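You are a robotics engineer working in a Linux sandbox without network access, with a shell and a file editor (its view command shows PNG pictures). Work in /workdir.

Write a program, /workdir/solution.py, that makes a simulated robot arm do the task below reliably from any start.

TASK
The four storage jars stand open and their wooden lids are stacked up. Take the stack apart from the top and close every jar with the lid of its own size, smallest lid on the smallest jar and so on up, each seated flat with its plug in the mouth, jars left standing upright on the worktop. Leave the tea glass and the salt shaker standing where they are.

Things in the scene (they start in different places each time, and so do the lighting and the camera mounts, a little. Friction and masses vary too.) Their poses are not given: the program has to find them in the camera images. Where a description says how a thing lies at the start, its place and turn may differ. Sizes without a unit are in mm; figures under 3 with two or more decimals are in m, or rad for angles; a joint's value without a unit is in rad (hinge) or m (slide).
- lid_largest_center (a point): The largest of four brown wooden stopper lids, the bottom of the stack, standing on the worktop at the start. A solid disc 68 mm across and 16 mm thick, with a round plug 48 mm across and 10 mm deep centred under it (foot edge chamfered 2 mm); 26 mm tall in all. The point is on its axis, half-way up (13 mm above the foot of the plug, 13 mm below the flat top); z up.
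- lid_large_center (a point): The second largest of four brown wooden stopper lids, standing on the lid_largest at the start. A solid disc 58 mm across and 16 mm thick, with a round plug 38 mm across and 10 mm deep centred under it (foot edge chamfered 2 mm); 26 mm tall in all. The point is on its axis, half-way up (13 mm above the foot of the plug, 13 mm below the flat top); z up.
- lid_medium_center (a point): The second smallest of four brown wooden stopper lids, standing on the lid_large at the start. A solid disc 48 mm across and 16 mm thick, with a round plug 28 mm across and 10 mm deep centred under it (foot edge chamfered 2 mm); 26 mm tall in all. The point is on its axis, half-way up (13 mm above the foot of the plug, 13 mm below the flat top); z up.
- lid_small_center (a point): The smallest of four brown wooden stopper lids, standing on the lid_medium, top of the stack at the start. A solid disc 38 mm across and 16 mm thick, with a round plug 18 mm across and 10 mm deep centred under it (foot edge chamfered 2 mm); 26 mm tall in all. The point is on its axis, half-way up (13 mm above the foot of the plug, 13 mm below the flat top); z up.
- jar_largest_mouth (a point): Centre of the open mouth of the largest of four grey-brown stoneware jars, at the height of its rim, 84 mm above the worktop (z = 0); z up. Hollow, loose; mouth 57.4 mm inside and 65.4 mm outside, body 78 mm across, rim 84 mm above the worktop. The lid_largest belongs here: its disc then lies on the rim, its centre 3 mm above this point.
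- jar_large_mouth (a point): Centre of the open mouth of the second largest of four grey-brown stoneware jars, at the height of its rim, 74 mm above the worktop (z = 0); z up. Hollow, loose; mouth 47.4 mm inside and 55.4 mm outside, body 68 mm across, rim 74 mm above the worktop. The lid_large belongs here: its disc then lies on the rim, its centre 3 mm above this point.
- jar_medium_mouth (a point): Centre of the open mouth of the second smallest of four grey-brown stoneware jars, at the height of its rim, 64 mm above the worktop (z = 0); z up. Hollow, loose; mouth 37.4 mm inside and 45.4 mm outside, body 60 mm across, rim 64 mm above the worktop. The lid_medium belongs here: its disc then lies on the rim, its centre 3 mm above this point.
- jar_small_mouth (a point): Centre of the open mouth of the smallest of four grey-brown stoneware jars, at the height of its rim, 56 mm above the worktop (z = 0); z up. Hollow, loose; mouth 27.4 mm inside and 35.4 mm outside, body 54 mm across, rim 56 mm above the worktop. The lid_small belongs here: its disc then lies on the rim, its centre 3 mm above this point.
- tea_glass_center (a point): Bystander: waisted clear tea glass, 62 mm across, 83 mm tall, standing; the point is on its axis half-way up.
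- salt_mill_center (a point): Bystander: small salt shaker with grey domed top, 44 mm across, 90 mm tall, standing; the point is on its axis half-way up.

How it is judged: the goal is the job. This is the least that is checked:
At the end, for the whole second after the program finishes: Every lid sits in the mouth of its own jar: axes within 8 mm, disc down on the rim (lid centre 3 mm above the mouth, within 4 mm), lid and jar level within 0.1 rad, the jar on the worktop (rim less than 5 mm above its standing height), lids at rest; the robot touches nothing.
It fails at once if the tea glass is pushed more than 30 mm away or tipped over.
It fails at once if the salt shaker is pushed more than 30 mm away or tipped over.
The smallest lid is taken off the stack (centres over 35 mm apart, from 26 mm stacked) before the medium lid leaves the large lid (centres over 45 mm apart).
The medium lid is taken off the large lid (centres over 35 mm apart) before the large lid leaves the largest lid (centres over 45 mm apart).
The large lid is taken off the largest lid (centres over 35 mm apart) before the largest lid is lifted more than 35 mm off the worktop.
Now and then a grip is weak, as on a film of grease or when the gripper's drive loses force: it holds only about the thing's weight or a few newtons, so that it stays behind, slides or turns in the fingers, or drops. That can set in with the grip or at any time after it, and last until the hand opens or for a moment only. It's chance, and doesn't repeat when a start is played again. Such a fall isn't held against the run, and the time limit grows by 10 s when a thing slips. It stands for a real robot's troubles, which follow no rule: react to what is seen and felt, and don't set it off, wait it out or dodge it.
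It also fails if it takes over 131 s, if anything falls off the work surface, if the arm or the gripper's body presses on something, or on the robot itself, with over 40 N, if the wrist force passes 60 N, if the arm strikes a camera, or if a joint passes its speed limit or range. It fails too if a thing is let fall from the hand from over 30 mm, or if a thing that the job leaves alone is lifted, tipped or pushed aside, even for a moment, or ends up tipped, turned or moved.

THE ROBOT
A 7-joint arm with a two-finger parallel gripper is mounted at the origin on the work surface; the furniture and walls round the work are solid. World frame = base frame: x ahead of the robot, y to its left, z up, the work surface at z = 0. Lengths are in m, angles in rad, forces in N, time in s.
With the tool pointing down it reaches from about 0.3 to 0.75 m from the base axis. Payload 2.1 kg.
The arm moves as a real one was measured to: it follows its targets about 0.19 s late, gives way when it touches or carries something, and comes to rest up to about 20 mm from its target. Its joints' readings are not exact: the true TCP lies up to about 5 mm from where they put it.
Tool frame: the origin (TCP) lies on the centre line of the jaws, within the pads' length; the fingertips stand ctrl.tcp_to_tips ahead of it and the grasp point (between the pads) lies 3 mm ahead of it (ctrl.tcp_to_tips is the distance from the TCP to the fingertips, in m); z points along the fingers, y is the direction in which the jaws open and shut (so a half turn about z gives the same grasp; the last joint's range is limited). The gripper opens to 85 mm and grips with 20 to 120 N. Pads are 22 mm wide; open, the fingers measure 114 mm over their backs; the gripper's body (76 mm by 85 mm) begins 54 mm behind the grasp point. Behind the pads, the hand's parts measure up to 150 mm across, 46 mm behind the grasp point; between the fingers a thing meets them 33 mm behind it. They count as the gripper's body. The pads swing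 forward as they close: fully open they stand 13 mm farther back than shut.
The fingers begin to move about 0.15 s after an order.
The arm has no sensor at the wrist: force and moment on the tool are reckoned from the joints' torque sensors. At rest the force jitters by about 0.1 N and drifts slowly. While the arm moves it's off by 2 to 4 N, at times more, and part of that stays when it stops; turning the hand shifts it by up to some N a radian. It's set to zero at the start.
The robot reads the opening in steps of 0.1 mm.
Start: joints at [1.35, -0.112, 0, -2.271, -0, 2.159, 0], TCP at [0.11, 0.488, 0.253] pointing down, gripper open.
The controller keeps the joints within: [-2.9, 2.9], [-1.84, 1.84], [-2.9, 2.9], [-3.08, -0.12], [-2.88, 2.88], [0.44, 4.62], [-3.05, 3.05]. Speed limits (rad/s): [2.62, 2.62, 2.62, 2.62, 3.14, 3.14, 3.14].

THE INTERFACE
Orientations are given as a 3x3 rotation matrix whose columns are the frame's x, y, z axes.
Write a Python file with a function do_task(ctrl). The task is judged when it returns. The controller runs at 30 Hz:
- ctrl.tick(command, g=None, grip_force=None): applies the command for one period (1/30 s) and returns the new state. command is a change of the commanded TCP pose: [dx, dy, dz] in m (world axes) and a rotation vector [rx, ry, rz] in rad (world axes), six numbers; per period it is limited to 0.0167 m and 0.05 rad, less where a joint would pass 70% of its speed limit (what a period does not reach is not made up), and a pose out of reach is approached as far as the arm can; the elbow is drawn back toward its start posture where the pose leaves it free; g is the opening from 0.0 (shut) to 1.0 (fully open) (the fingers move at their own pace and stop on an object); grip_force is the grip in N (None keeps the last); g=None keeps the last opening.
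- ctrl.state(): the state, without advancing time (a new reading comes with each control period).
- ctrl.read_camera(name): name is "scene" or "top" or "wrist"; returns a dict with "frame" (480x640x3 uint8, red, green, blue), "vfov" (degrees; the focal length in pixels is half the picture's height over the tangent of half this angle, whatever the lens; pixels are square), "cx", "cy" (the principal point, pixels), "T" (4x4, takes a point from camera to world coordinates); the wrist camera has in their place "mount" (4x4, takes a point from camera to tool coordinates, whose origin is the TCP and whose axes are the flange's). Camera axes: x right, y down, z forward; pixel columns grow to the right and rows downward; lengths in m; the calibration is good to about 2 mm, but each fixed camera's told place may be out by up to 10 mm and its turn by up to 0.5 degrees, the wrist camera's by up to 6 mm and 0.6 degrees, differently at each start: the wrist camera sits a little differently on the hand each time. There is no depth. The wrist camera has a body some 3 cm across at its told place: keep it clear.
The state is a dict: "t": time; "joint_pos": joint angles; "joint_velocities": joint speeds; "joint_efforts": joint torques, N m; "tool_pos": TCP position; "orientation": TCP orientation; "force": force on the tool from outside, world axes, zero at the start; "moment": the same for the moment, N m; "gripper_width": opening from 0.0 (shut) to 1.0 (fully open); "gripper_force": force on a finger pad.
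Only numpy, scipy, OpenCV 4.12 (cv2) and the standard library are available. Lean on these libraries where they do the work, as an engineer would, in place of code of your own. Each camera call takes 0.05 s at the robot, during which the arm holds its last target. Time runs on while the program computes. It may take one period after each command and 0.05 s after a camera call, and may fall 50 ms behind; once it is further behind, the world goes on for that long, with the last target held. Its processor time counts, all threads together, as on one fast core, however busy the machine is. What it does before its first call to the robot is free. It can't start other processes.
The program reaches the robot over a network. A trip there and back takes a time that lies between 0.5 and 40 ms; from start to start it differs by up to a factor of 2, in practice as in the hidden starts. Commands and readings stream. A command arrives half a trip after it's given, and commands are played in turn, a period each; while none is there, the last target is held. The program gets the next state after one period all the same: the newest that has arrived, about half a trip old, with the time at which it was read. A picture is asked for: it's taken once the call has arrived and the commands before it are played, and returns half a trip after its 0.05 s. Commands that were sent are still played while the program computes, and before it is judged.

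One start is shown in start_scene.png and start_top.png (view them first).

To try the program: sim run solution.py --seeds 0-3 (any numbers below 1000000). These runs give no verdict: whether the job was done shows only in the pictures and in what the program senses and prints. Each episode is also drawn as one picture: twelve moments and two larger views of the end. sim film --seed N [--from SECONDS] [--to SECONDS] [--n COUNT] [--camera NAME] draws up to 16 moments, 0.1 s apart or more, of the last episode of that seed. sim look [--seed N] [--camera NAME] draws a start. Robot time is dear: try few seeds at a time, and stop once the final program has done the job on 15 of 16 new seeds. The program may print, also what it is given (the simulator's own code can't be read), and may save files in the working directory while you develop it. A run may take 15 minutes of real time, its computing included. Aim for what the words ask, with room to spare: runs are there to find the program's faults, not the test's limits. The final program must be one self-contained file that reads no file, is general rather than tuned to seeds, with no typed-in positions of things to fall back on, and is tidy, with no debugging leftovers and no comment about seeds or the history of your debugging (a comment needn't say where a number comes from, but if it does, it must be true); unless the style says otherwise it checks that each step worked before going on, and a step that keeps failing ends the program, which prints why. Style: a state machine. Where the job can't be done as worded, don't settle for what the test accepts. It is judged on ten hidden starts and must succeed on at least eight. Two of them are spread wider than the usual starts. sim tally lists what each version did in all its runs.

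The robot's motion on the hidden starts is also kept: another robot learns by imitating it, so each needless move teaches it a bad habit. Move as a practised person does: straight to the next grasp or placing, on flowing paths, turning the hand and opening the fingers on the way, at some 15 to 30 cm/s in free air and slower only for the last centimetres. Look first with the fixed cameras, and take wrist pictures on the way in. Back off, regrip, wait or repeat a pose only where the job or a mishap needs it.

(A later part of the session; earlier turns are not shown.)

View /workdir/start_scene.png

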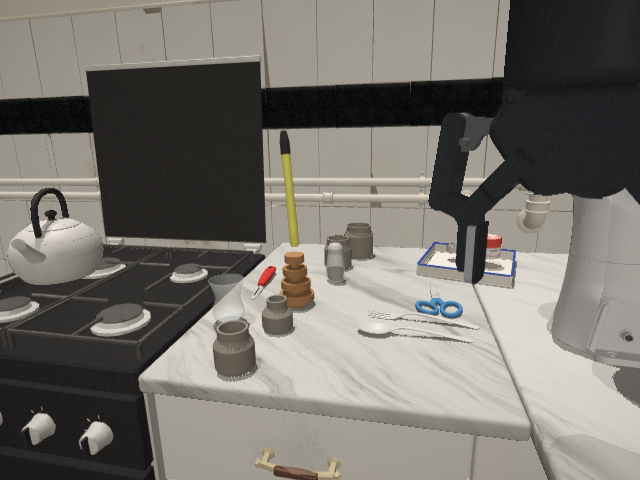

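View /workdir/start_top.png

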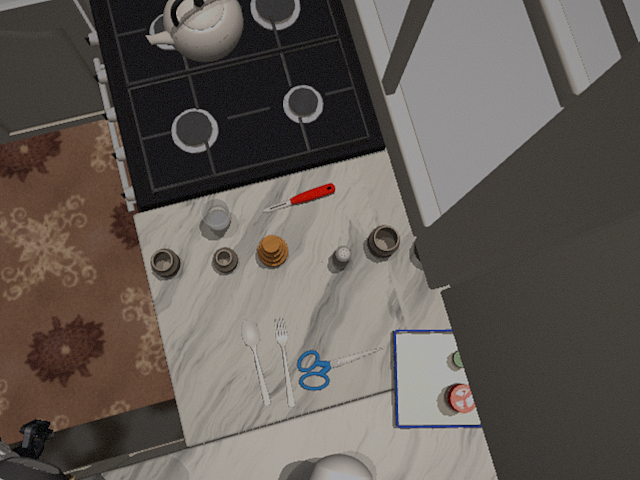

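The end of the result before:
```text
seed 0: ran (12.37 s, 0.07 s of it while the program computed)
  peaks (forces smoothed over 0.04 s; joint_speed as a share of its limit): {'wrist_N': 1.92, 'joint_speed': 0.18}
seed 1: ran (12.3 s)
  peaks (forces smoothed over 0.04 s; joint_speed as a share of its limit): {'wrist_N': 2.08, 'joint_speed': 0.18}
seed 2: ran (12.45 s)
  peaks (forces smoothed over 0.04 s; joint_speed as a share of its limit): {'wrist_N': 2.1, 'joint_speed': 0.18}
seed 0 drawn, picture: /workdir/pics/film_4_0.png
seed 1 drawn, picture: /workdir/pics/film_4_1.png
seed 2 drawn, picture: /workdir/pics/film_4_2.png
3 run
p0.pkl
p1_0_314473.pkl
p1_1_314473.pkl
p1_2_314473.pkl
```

```bash
cd /workdir; cat > dev/a1.py <<'E'
import pickle,numpy as np,cv2,glob
from scipy.spatial.transform import Rotation as Rot
np.set_printoptions(precision=1,suppress=True,linewidth=170)
for k,f in enumerate(sorted(glob.glob('data/p1_*'))):
    log,pics=pickle.load(open(f,'rb'))
    w=[c for c in pics if c['name']=='wrist']
    print(f,len(w)); print(w[0]['mount'].round(4)*1000,w[0]['vfov'],w[0]['cx'],w[0]['cy'],pics[0]['T'][:3,3]*1000,pics[1]['T'][:3,3]*1000)
    cv2.imwrite(f'w{k}.png',np.vstack([np.hstack([c['frame'][...,::-1] for c in w[3+3*r:6+3*r]]) for r in range(3)]))
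    if k<2:
      for i in range(0,len(log),4):
        p,y,s=log[i]; Rd=Rot.from_euler('z',y).as_matrix()@np.diag([1,-1,-1])
        print(i,round(s['t'],2),p*1000,(s['tool_pos']-p)*1000,Rot.from_matrix(s['orientation']@Rd.T).as_rotvec()*1000,s['force'],round(s['gripper_width']*85,1))
      print([(round(c['s0']['t'],3),round(c['s1']['t'],3)) for c in w], w[1].keys())
E
python3 dev/a1.py
```

View /workdir/w0.png

View /workdir/w2.png

View /workdir/pics/film_4_1.png

```text
data/p1_0_314473.pkl 16
[[   -0.5   958.6   284.6   -71.9]
 [-1000.     -0.1    -1.2     8.6]
 [   -1.2  -284.6   958.6  -120.4]
 [    0.      0.      0.   1000. ]] 53.28137428544396 314.4705644450129 241.94433519589015 [132.4 738.8 338.4] [ 295.9   71.9 1383.4]
0 0.23 [110.3 487.8 253. ] [-0.9 -0.2 -2.7] [-6.1  1.4  0.8] [-0.1 -0.2 -0. ] 84.9
4 0.37 [117.3 482.7 252.4] [-7.8  4.8 -2.1] [-6.1  1.4 18.7] [-0.2 -0.4 -0. ] 84.9
8 0.5 [132.5 471.7 251. ] [-21.   15.2  -1. ] [-6.4  1.9 53.4] [-1.2 -0.  -0.8] 84.9
12 0.71 [154.6 455.7 249. ] [-22.6  20.8  -3.6] [-15.6   7.6  62.9] [-1.5  1.  -0.6] 84.9
16 0.84 [182.3 435.6 246.6] [-32.7  29.8  -3.7] [-20.6  13.   92.8] [-0.7  0.1 -1. ] 84.9
20 0.97 [214.2 412.5 243.7] [-45.4  39.2  -2.4] [-21.9  18.4 123.7] [-0.9  1.7  0. ] 84.9
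24 1.18 [249.2 387.2 240.6] [-33.5  31.6  -2.4] [-20.6  20.2  99.7] [ 1.4  0.3 -0.9] 84.9
28 1.31 [285.8 360.7 237.3] [-41.3  36.1  -1.1] [-17.6  22.2 122.5] [ 0.7  0.5 -0.9] 84.9
32 1.44 [322.7 334.  234. ] [-52.1  42.6   0.2] [-14.9  22.  146.4] [ 2.   0.  -0.1] 84.9
36 1.64 [358.6 308.  230.8] [-36.7  27.7   1. ] [ -7.   19.9 102.6] [ 4.7 -0.9 -0.3] 84.9
40 1.77 [392.2 283.6 227.8] [-43.7  27.    2.2] [ -0.9  19.4 111.2] [ 3.3 -1.9 -0.2] 84.9
44 1.91 [422.2 261.9 225.2] [-51.3  29.1   2.5] [  2.5  16.7 124.9] [ 2.6 -1.4 -1.4] 84.9
48 2.12 [447.3 243.7 222.9] [-31.6  12.    1.1] [-3.9  8.7 77.1] [ 3.4 -3.2 -0.7] 84.9
52 2.25 [466.1 230.1 221.2] [-29.3   9.1   0.3] [-12.4   6.   76.3] [ 3.6 -3.4 -0.2] 84.9
56 2.38 [477.3 221.9 220.2] [-25.7   7.9  -0.5] [-14.5   5.6  67.6] [ 3.5 -1.9 -1.3] 84.9
60 2.52 [480. 220. 220.] [-14.4   0.8  -1.7] [-15.    4.6  39.4] [ 4.9 -3.5 -0.1] 84.9
64 2.65 [480. 220. 220.] [-5.2 -5.6 -3.1] [-16.9   3.9  17.2] [ 5.2 -4.  -1.2] 84.9
68 2.78 [480. 220. 220.] [-2.4 -7.1 -4. ] [-18.2   4.1  11.3] [ 4.2 -3.6 -1.3] 84.9
72 2.92 [480. 220. 220.] [-2.6 -5.8 -4.1] [-18.    4.1  13.2] [ 5.  -3.5 -0.8] 84.9
76 3.05 [480. 220. 220.] [-3.  -4.8 -4. ] [-17.8   3.9  14.4] [ 6.1 -3.3 -1.3] 84.9
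80 3.18 [480. 220. 220.] [-3.  -4.8 -4. ] [-17.6   4.   14.4] [ 6.2 -3.7 -1.3] 84.9
84 3.32 [480. 220. 220.] [-2.9 -5.  -4. ] [-17.5   4.   13.9] [ 5.7 -3.6 -0.7] 84.9
88 3.52 [482.4 213.5 218.3] [-5.2  1.4 -2.3] [-17.4   4.3  27.3] [ 4.9 -3.3 -0.6] 84.9
92 3.65 [488.8 196.  213.7] [-10.8  16.8   2.2] [-17.4   4.8  57.8] [ 4.1 -2.3 -1.2] 72.9
96 3.78 [498.1 170.7 207. ] [-15.8  31.6   7.3] [-18.8   7.4  87. ] [ 4.2 -2.3 -0.2] 53.8
100 3.99 [509.2 140.8 199.1] [-13.3  30.6   8.6] [-21.1   9.6  84.9] [ 3.9 -3.6  0.9] 51.0
104 4.12 [520.8 109.2 190.9] [-17.3  42.7  11.6] [-20.1  10.5 108.2] [ 5.2 -4.2 -0.2] 51.0
108 4.26 [531.9  79.3 183. ] [-18.5  44.9  12.2] [-18.7  10.8 110.3] [ 5.8 -4.9 -1.5] 51.0
112 4.46 [541.2  54.  176.3] [-15.7  24.8   5.7] [-18.8  12.7  67.2] [ 6.3 -6.5  0.6] 51.0
116 4.59 [547.6  36.5 171.7] [-17.1  23.6   4.5] [-16.6  13.7  60.5] [ 4.3 -5.5 -0.4] 51.0
120 4.72 [550.  30. 170.] [-13.3  12.9   1.7] [-15.3  13.5  33.8] [ 4.3 -5.8 -1.4] 51.0
124 4.86 [550.  30. 170.] [-8.4 -0.8 -1.8] [-17.1  14.3   5.4] [ 5.2 -7.7 -1.5] 51.0
128 4.99 [550.  30. 170.] [-6.3 -5.8 -3.3] [-19.1  15.3  -3.6] [ 4.6 -6.8 -1.2] 51.0
132 5.12 [550.  30. 170.] [-5.8 -4.4 -3.4] [-17.9  15.   -1.4] [ 4.9 -7.1 -0.8] 51.0
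136 5.26 [550.  30. 170.] [-5.5 -2.4 -3.3] [-16.   14.7   1.6] [ 4.9 -7.8  0.2] 51.0
140 5.39 [550.  30. 170.] [-5.5 -1.8 -3.5] [-14.1  14.9   2.2] [ 5.4 -6.7 -0.6] 51.0
144 5.53 [550.  30. 170.] [-5.4 -1.9 -3.6] [-12.4  15.2   1.5] [ 5.4 -7.6 -0.8] 51.0
148 5.72 [550.6  25.5 170. ] [-5.9  2.7 -3.7] [-9.9 15.6  9.3] [ 5.7 -7.7 -0.8] 51.0
152 5.86 [552.8   7.9 170. ] [-7.9 19.1 -3.7] [-8.7 15.6 39.9] [ 6.3 -5.6 -0.8] 42.7
156 5.99 [556.1 -18.8 170. ] [-10.2  36.5  -3.3] [-8.1 14.8 72.7] [ 5.3 -3.9 -0.8] 25.7
160 6.2 [560. -50. 170.] [-10.   32.5  -2.4] [-9.2 11.1 67.8] [ 6.7 -7.5 -0.8] 25.5
164 6.33 [563.9 -81.2 170. ] [-11.4  42.3  -2.3] [-11.3   9.1  88.3] [ 6.3 -6.1 -1.2] 25.5
168 6.47 [ 567.2 -107.9  170. ] [-11.   42.6  -2.2] [-12.8   5.2  88.4] [ 4.5 -6.8 -0.5] 25.5
172 6.67 [ 569.4 -125.5  170. ] [-7.4 17.3 -2.6] [-16.6  -2.2  41.9] [ 5.1 -8.4 -0.5] 25.5
176 6.8 [ 570. -130.  170.] [-5.4  6.4 -3.5] [-18.   -4.7  22.2] [ 4.  -7.7 -1.1] 25.5
180 6.93 [ 570. -130.  170.] [-3.3 -1.9 -4.1] [-19.8  -6.4   8.3] [ 5.3 -8.4 -0.2] 25.5
184 7.07 [ 570. -130.  170.] [-2.3 -4.1 -4.5] [-20.4  -6.8   5.2] [ 4.3 -8.7 -1.3] 25.5
188 7.2 [ 570. -130.  170.] [-1.7 -2.8 -4.7] [-18.4  -7.3   7. ] [ 5.5 -7.2 -0.7] 25.5
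192 7.33 [ 570. -130.  170.] [-1.3 -1.6 -4.8] [-15.7  -7.9   8.4] [ 5.3 -9.6 -1.3] 25.5
196 7.47 [ 570. -130.  170.] [-1.1 -1.2 -5. ] [-13.2  -8.3   8.4] [  6.1 -10.1  -1.4] 25.5
200 7.6 [ 570. -130.  170.] [-1.  -1.1 -5.1] [-10.8  -8.7   8. ] [ 6.6 -9.  -1. ] 25.5
204 7.94 [ 570.  -126.3  170. ] [-0.7 -4.5 -5.3] [-7.2 -9.4  7.5] [ 6.5 -8.6 -1.2] 25.5
208 8.07 [ 570. -125.  170.] [-0.4 -4.2 -5.5] [-5.7 -9.5  8.4] [ 6.3 -8.5 -0.6] 25.5
212 8.21 [ 570. -125.  170.] [ 0.3 -0.8 -5.7] [-3.4 -9.6  8.9] [ 4.6 -9.8  0.5] 25.5
216 8.34 [ 570. -125.  170.] [ 0.6  0.9 -5.9] [-1.2 -9.7  8.8] [  4.3 -10.1   1.2] 25.5
220 8.47 [ 570. -125.  170.] [ 0.5  1.  -6.1] [ 0.6 -9.8  8. ] [  4.9 -10.    0.5] 25.5
224 8.61 [ 570. -125.  170.] [ 0.4  0.7 -6.3] [ 2.4 -9.9  7. ] [ 5.  -9.7  0. ] 25.5
228 8.82 [ 571.3 -125.   170. ] [-0.9  1.  -6.5] [  5.  -10.1   6.1] [ 4.9 -9.  -0.2] 25.5
232 8.95 [ 575. -125.  170.] [-4.3  1.3 -6.3] [  6.  -10.7   5.8] [ 4.  -9.9 -0.1] 25.5
236 9.08 [ 575. -125.  170.] [-2.4  1.8 -5. ] [  6.7 -13.8   5.7] [  3.5 -10.   -0.4] 25.5
240 9.22 [ 575. -125.  170.] [-0.8  2.1 -4.2] [  6.9 -15.3   5.7] [ 4.6 -9.3  0.1] 25.5
244 9.35 [ 575. -125.  170.] [-0.4  2.1 -4.3] [  6.9 -15.3   5.7] [ 5.3 -8.9  0.3] 25.5
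248 9.48 [ 575. -125.  170.] [-0.5  1.9 -4.6] [  7.  -14.8   5.6] [ 5.2 -9.3 -0.5] 25.5
252 9.62 [ 575. -125.  170.] [-0.5  1.8 -4.7] [  7.  -14.6   5.5] [ 4.9 -9.4 -0.4] 25.5
256 9.82 [ 575.  -125.   164.7] [-0.4  1.8  0.5] [  7.1 -14.6   5.5] [ 5.  -9.8 -0.2] 25.5
260 9.95 [ 575.  -125.   153.5] [-0.8  2.  10.5] [  7.8 -12.6   5.4] [  5.  -10.2   1.1] 38.7
264 10.08 [ 575.  -125.   143.1] [-2.5  2.3 15. ] [10.2 -2.8  5.3] [ 5.5 -7.5  0.9] 58.4
268 10.28 [ 575. -125.  140.] [-4.1  2.3  3.4] [11.9 11.3  5. ] [ 5.8 -9.6 -0.3] 84.5
272 10.42 [ 575. -125.  140.] [-4.   2.3 -2.9] [12.  14.3  5. ] [ 5.4 -8.6 -0.4] 84.9
276 10.55 [ 575. -125.  140.] [-4.   2.4 -4.5] [12.6 15.   5. ] [ 4.8 -7.8 -0.4] 84.9
280 10.68 [ 575. -125.  140.] [-3.9  2.4 -4.5] [12.6 14.4  4.9] [ 5.5 -8.2 -0. ] 84.9
284 10.82 [ 575. -125.  140.] [-3.9  2.3 -4.5] [12.6 14.3  4.9] [ 5.2 -8.2  0.4] 84.9
[(0.133, 0.2), (0.6, 0.675), (1.075, 1.142), (1.542, 1.608), (2.008, 2.083), (3.317, 3.383), (3.783, 3.858), (4.258, 4.325), (5.558, 5.625), (6.025, 6.1), (6.5, 6.567), (7.6, 7.667), (8.675, 8.75), (9.617, 9.683), (10.083, 10.15), (10.917, 10.992)] dict_keys(['frame', 'vfov', 'cx', 'cy', 'mount', 'name', 's0', 's1', 'i'])
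data/p1_1_314473.pkl 16
[[   -0.5   958.6   284.6   -71.9]
 [-1000.     -0.1    -1.2     8.6]
 [   -1.2  -284.6   958.6  -120.4]
 [    0.      0.      0.   1000. ]] 53.28137428544396 314.4705644450129 241.94433519589015 [150.3 758.4 337.3] [ 290.8   62.7 1375.7]
0 0.23 [110.3 487.8 253. ] [-0.9 -0.2 -2.7] [-6.1  1.4  0.8] [-0.1 -0.1 -0. ] 84.9
4 0.37 [117.3 482.7 252.4] [-7.8  4.8 -2.1] [-6.1  1.4 18.7] [ 0.   0.1 -0.1] 84.9
8 0.5 [132.5 471.7 251. ] [-21.   15.2  -1. ] [-6.4  1.9 53.4] [-1.1  1.   0.6] 84.9
12 0.71 [154.6 455.7 249. ] [-22.6  20.8  -3.6] [-15.6   7.6  62.9] [-2.   1.4 -0.7] 84.9
16 0.84 [182.3 435.6 246.6] [-32.7  29.8  -3.7] [-20.6  13.   92.8] [-0.4  0.2  1.6] 84.9
20 0.97 [214.2 412.5 243.7] [-45.4  39.2  -2.4] [-21.9  18.4 123.7] [-1.2  2.   1.1] 84.9
24 1.18 [249.2 387.2 240.6] [-33.5  31.6  -2.4] [-20.6  20.2  99.7] [-1.2  2.   0.2] 84.9
28 1.31 [285.8 360.7 237.3] [-41.3  36.1  -1.1] [-17.6  22.2 122.5] [-1.5  1.6  0.4] 84.9
32 1.44 [322.7 334.  234. ] [-52.1  42.6   0.2] [-15.   22.  146.4] [-2.3 -0.4 -0.5] 84.9
36 1.65 [358.6 308.  230.8] [-34.6  25.9   0.9] [-6.5 19.8 96.6] [-1.4 -0.6 -0.4] 84.9
40 1.78 [392.2 283.6 227.8] [-42.9  26.2   2.1] [ -0.8  19.4 108.9] [-2.8  0.   0.2] 84.9
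44 1.92 [422.2 261.9 225.2] [-51.5  29.3   2.5] [  2.4  16.7 124.8] [-4.3  0.2  0.5] 84.9
48 2.12 [447.3 243.7 222.9] [-33.5  13.6   1.3] [-3.4  9.  81.2] [-3.5 -1.5 -0.3] 84.9
52 2.25 [466.1 230.1 221.2] [-30.    9.6   0.5] [-12.1   6.   77.1] [-2.7  1.7 -0. ] 84.9
56 2.38 [477.3 221.9 220.2] [-25.6   7.6  -0.5] [-14.3   5.6  67.2] [-4.5  2.  -0.7] 84.9
60 2.52 [480. 220. 220.] [-14.2   0.6  -1.7] [-15.    4.6  38.9] [-3.9 -0.   0.5] 84.9
64 2.65 [480. 220. 220.] [-5.1 -5.7 -3.2] [-17.    3.9  17.1] [-3.9 -0.2  0.5] 84.9
68 2.78 [480. 220. 220.] [-2.4 -7.1 -4. ] [-18.2   4.1  11.5] [-4.9  1.  -0.7] 84.9
72 2.92 [480. 220. 220.] [-2.6 -5.8 -4.1] [-18.    4.1  13.3] [-5.3 -0.  -0.7] 84.9
76 3.05 [480. 220. 220.] [-3.  -4.8 -4. ] [-17.8   4.   14.4] [-4.3  0.2  0.6] 84.9
80 3.18 [480. 220. 220.] [-3.  -4.8 -4. ] [-17.6   4.   14.4] [-4.7  0.3  0.5] 84.9
84 3.32 [480. 220. 220.] [-2.9 -5.  -4. ] [-17.5   4.1  14. ] [-4.8  0.2  0.6] 84.9
88 3.52 [482.4 213.5 218.3] [-5.2  1.4 -2.3] [-17.4   4.3  27.3] [-4.7  0.9  0.4] 84.9
92 3.65 [488.8 196.  213.7] [-10.7  16.8   2.2] [-17.4   4.8  57.8] [-5.3  1.1  0.2] 72.9
96 3.78 [498.1 170.7 207. ] [-15.7  31.6   7.3] [-18.8   7.4  87. ] [-4.8  2.   0.5] 53.8
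100 3.99 [509.2 140.8 199.1] [-13.3  30.6   8.6] [-21.1   9.6  84.9] [-5.2  0.3 -0.3] 51.0
104 4.12 [520.8 109.2 190.9] [-17.3  42.7  11.6] [-20.1  10.5 108.3] [-5.6  0.7  0.4] 51.0
108 4.26 [531.9  79.3 183. ] [-18.5  44.9  12.2] [-18.7  10.8 110.3] [-4.3  1.   1.2] 51.0
112 4.46 [541.2  54.  176.3] [-15.7  24.8   5.7] [-18.8  12.7  67.2] [-4.9  0.2  0.8] 51.0
116 4.59 [547.6  36.5 171.7] [-17.1  23.6   4.5] [-16.6  13.7  60.5] [-6.9  1.4  0.2] 51.0
120 4.72 [550.  30. 170.] [-13.3  12.9   1.7] [-15.3  13.5  33.9] [-6.   1.5 -0.5] 51.0
124 4.86 [550.  30. 170.] [-8.4 -0.8 -1.8] [-17.1  14.3   5.4] [-4.9 -0.1 -0.2] 51.0
128 4.99 [550.  30. 170.] [-6.3 -5.8 -3.3] [-19.1  15.3  -3.6] [-5.6  0.  -0.1] 51.0
132 5.12 [550.  30. 170.] [-5.8 -4.4 -3.4] [-17.9  15.   -1.4] [-5.2  1.8  1.4] 51.0
136 5.26 [550.  30. 170.] [-5.5 -2.4 -3.3] [-16.   14.7   1.6] [-5.7  2.2  0.6] 51.0
140 5.39 [550.  30. 170.] [-5.5 -1.8 -3.4] [-14.1  14.9   2.2] [-5.8  1.4  1. ] 51.0
144 5.53 [550.  30. 170.] [-5.4 -1.9 -3.6] [-12.4  15.2   1.5] [-5.9  1.   1.1] 51.0
148 5.73 [550.6  25.5 170. ] [-5.9  2.7 -3.7] [-9.9 15.6  9.3] [-6.6  0.9  1.2] 51.0
152 5.87 [552.8   7.9 170. ] [-7.9 19.1 -3.7] [-8.7 15.7 39.9] [-6.8  1.4 -0.1] 42.7
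156 6.0 [556.1 -18.8 170. ] [-10.2  36.5  -3.3] [-8.1 14.8 72.8] [-6.6  2.2 -0.2] 25.7
160 6.2 [560. -50. 170.] [-10.1  34.   -2.4] [-9.1 11.2 70.3] [-7.6  2.3  0.5] 25.5
164 6.33 [563.9 -81.2 170. ] [-11.4  42.6  -2.3] [-11.3   9.1  88.8] [-6.5  2.3 -0.1] 25.5
168 6.47 [ 567.2 -107.9  170. ] [-11.   42.4  -2.2] [-12.9   5.2  88. ] [-5.8  1.9 -0.9] 25.5
172 6.67 [ 569.4 -125.5  170. ] [-7.4 17.2 -2.6] [-16.6  -2.2  41.7] [-7.   1.3  1.1] 25.5
176 6.8 [ 570. -130.  170.] [-5.4  6.5 -3.5] [-18.   -4.8  22.2] [-5.2  2.6 -0.1] 25.5
180 6.93 [ 570. -130.  170.] [-3.3 -1.8 -4.1] [-19.8  -6.4   8.4] [-5.2  2.7  0.2] 25.5
184 7.07 [ 570. -130.  170.] [-2.3 -4.1 -4.5] [-20.4  -6.8   5.2] [-6.   1.2  0.1] 25.5
188 7.2 [ 570. -130.  170.] [-1.7 -2.8 -4.7] [-18.3  -7.4   7. ] [-7.3  1.3 -0. ] 25.5
192 7.33 [ 570. -130.  170.] [-1.3 -1.6 -4.8] [-15.7  -7.9   8.4] [-7.7  1.9  0.6] 25.5
196 7.47 [ 570. -130.  170.] [-1.1 -1.2 -5. ] [-13.2  -8.3   8.4] [-8.3  1.5  0.2] 25.5
200 7.6 [ 570. -130.  170.] [-1.  -1.1 -5.1] [-10.8  -8.7   7.9] [-7.9  1.9  0.4] 25.5
204 7.95 [ 570.  -126.3  170. ] [-0.7 -4.5 -5.3] [-7.2 -9.4  7.5] [-6.3  1.   1.3] 25.5
208 8.08 [ 570. -125.  170.] [-0.4 -4.1 -5.5] [-5.7 -9.5  8.4] [-6.9  1.8  1. ] 25.5
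212 8.22 [ 570. -125.  170.] [ 0.3 -0.8 -5.7] [-3.4 -9.6  8.9] [-6.7  2.4 -0.9] 25.5
216 8.35 [ 570. -125.  170.] [ 0.6  0.9 -5.9] [-1.2 -9.7  8.8] [-7.4  0.5  0.2] 25.5
220 8.48 [ 570. -125.  170.] [ 0.5  0.9 -6.1] [ 0.6 -9.8  8. ] [-7.3  1.1  0.6] 25.5
224 8.62 [ 570. -125.  170.] [ 0.4  0.7 -6.3] [ 2.4 -9.9  7. ] [-7.7  1.5  0.5] 25.5
228 8.82 [ 571.3 -125.   170. ] [-0.9  1.  -6.5] [  4.9 -10.1   6.1] [-7.6  1.7  0.7] 25.5
232 8.95 [ 575. -125.  170.] [-4.3  1.3 -6.3] [  6.  -10.7   5.8] [-8.   1.8 -0.1] 25.5
236 9.08 [ 575. -125.  170.] [-2.4  1.8 -5. ] [  6.7 -13.8   5.7] [-5.8  0.7 -0.2] 25.5
240 9.22 [ 575. -125.  170.] [-0.8  2.1 -4.2] [  6.9 -15.3   5.7] [-7.1  1.5  0.8] 25.5
244 9.35 [ 575. -125.  170.] [-0.4  2.  -4.3] [  6.9 -15.3   5.7] [-7.4  2.6  0.3] 25.5
248 9.48 [ 575. -125.  170.] [-0.5  1.9 -4.6] [  7.  -14.8   5.6] [-7.   1.7 -0. ] 25.5
252 9.62 [ 575. -125.  170.] [-0.5  1.8 -4.7] [  7.  -14.6   5.5] [-7.   2.3  0.4] 25.5
256 9.82 [ 575.  -125.   164.7] [-0.4  1.8  0.5] [  7.1 -14.6   5.5] [-7.4  2.2  0.6] 25.5
260 9.96 [ 575.  -125.   153.5] [-0.8  2.  10.5] [  7.8 -12.6   5.4] [-7.1  0.9 -0.4] 38.7
264 10.09 [ 575.  -125.   143.1] [-2.5  2.3 15. ] [10.2 -2.8  5.3] [-6.4  1.9  0.6] 58.4
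268 10.29 [ 575. -125.  140.] [-4.1  2.3  3.4] [11.9 11.3  5. ] [-6.2  2.4  0.2] 84.5
272 10.43 [ 575. -125.  140.] [-4.   2.3 -2.9] [12.  14.3  5. ] [-6.4  2.4  0.9] 84.9
276 10.56 [ 575. -125.  140.] [-4.   2.4 -4.5] [12.6 15.   5. ] [-6.1  3.4  1. ] 84.9
280 10.69 [ 575. -125.  140.] [-3.9  2.4 -4.5] [12.6 14.4  4.9] [-5.7  2.9  0.5] 84.9
284 10.82 [ 575. -125.  140.] [-3.9  2.3 -4.5] [12.6 14.3  4.9] [-5.5  2.8  0.7] 84.9
[(0.133, 0.2), (0.6, 0.675), (1.075, 1.142), (1.542, 1.617), (2.017, 2.083), (3.317, 3.383), (3.783, 3.858), (4.258, 4.325), (5.558, 5.633), (6.033, 6.1), (6.5, 6.567), (7.6, 7.675), (8.683, 8.75), (9.617, 9.692), (10.092, 10.158), (10.925, 10.992)] dict_keys(['frame', 'vfov', 'cx', 'cy', 'mount', 'name', 's0', 's1', 'i'])
data/p1_2_314473.pkl 16
[[   -0.5   958.6   284.6   -71.9]
 [-1000.     -0.1    -1.2     8.6]
 [   -1.2  -284.6   958.6  -120.4]
 [    0.      0.      0.   1000. ]] 53.28137428544396 314.4705644450129 241.94433519589015 [126.5 741.7 343.1] [ 280.5   53.3 1409.1]
```

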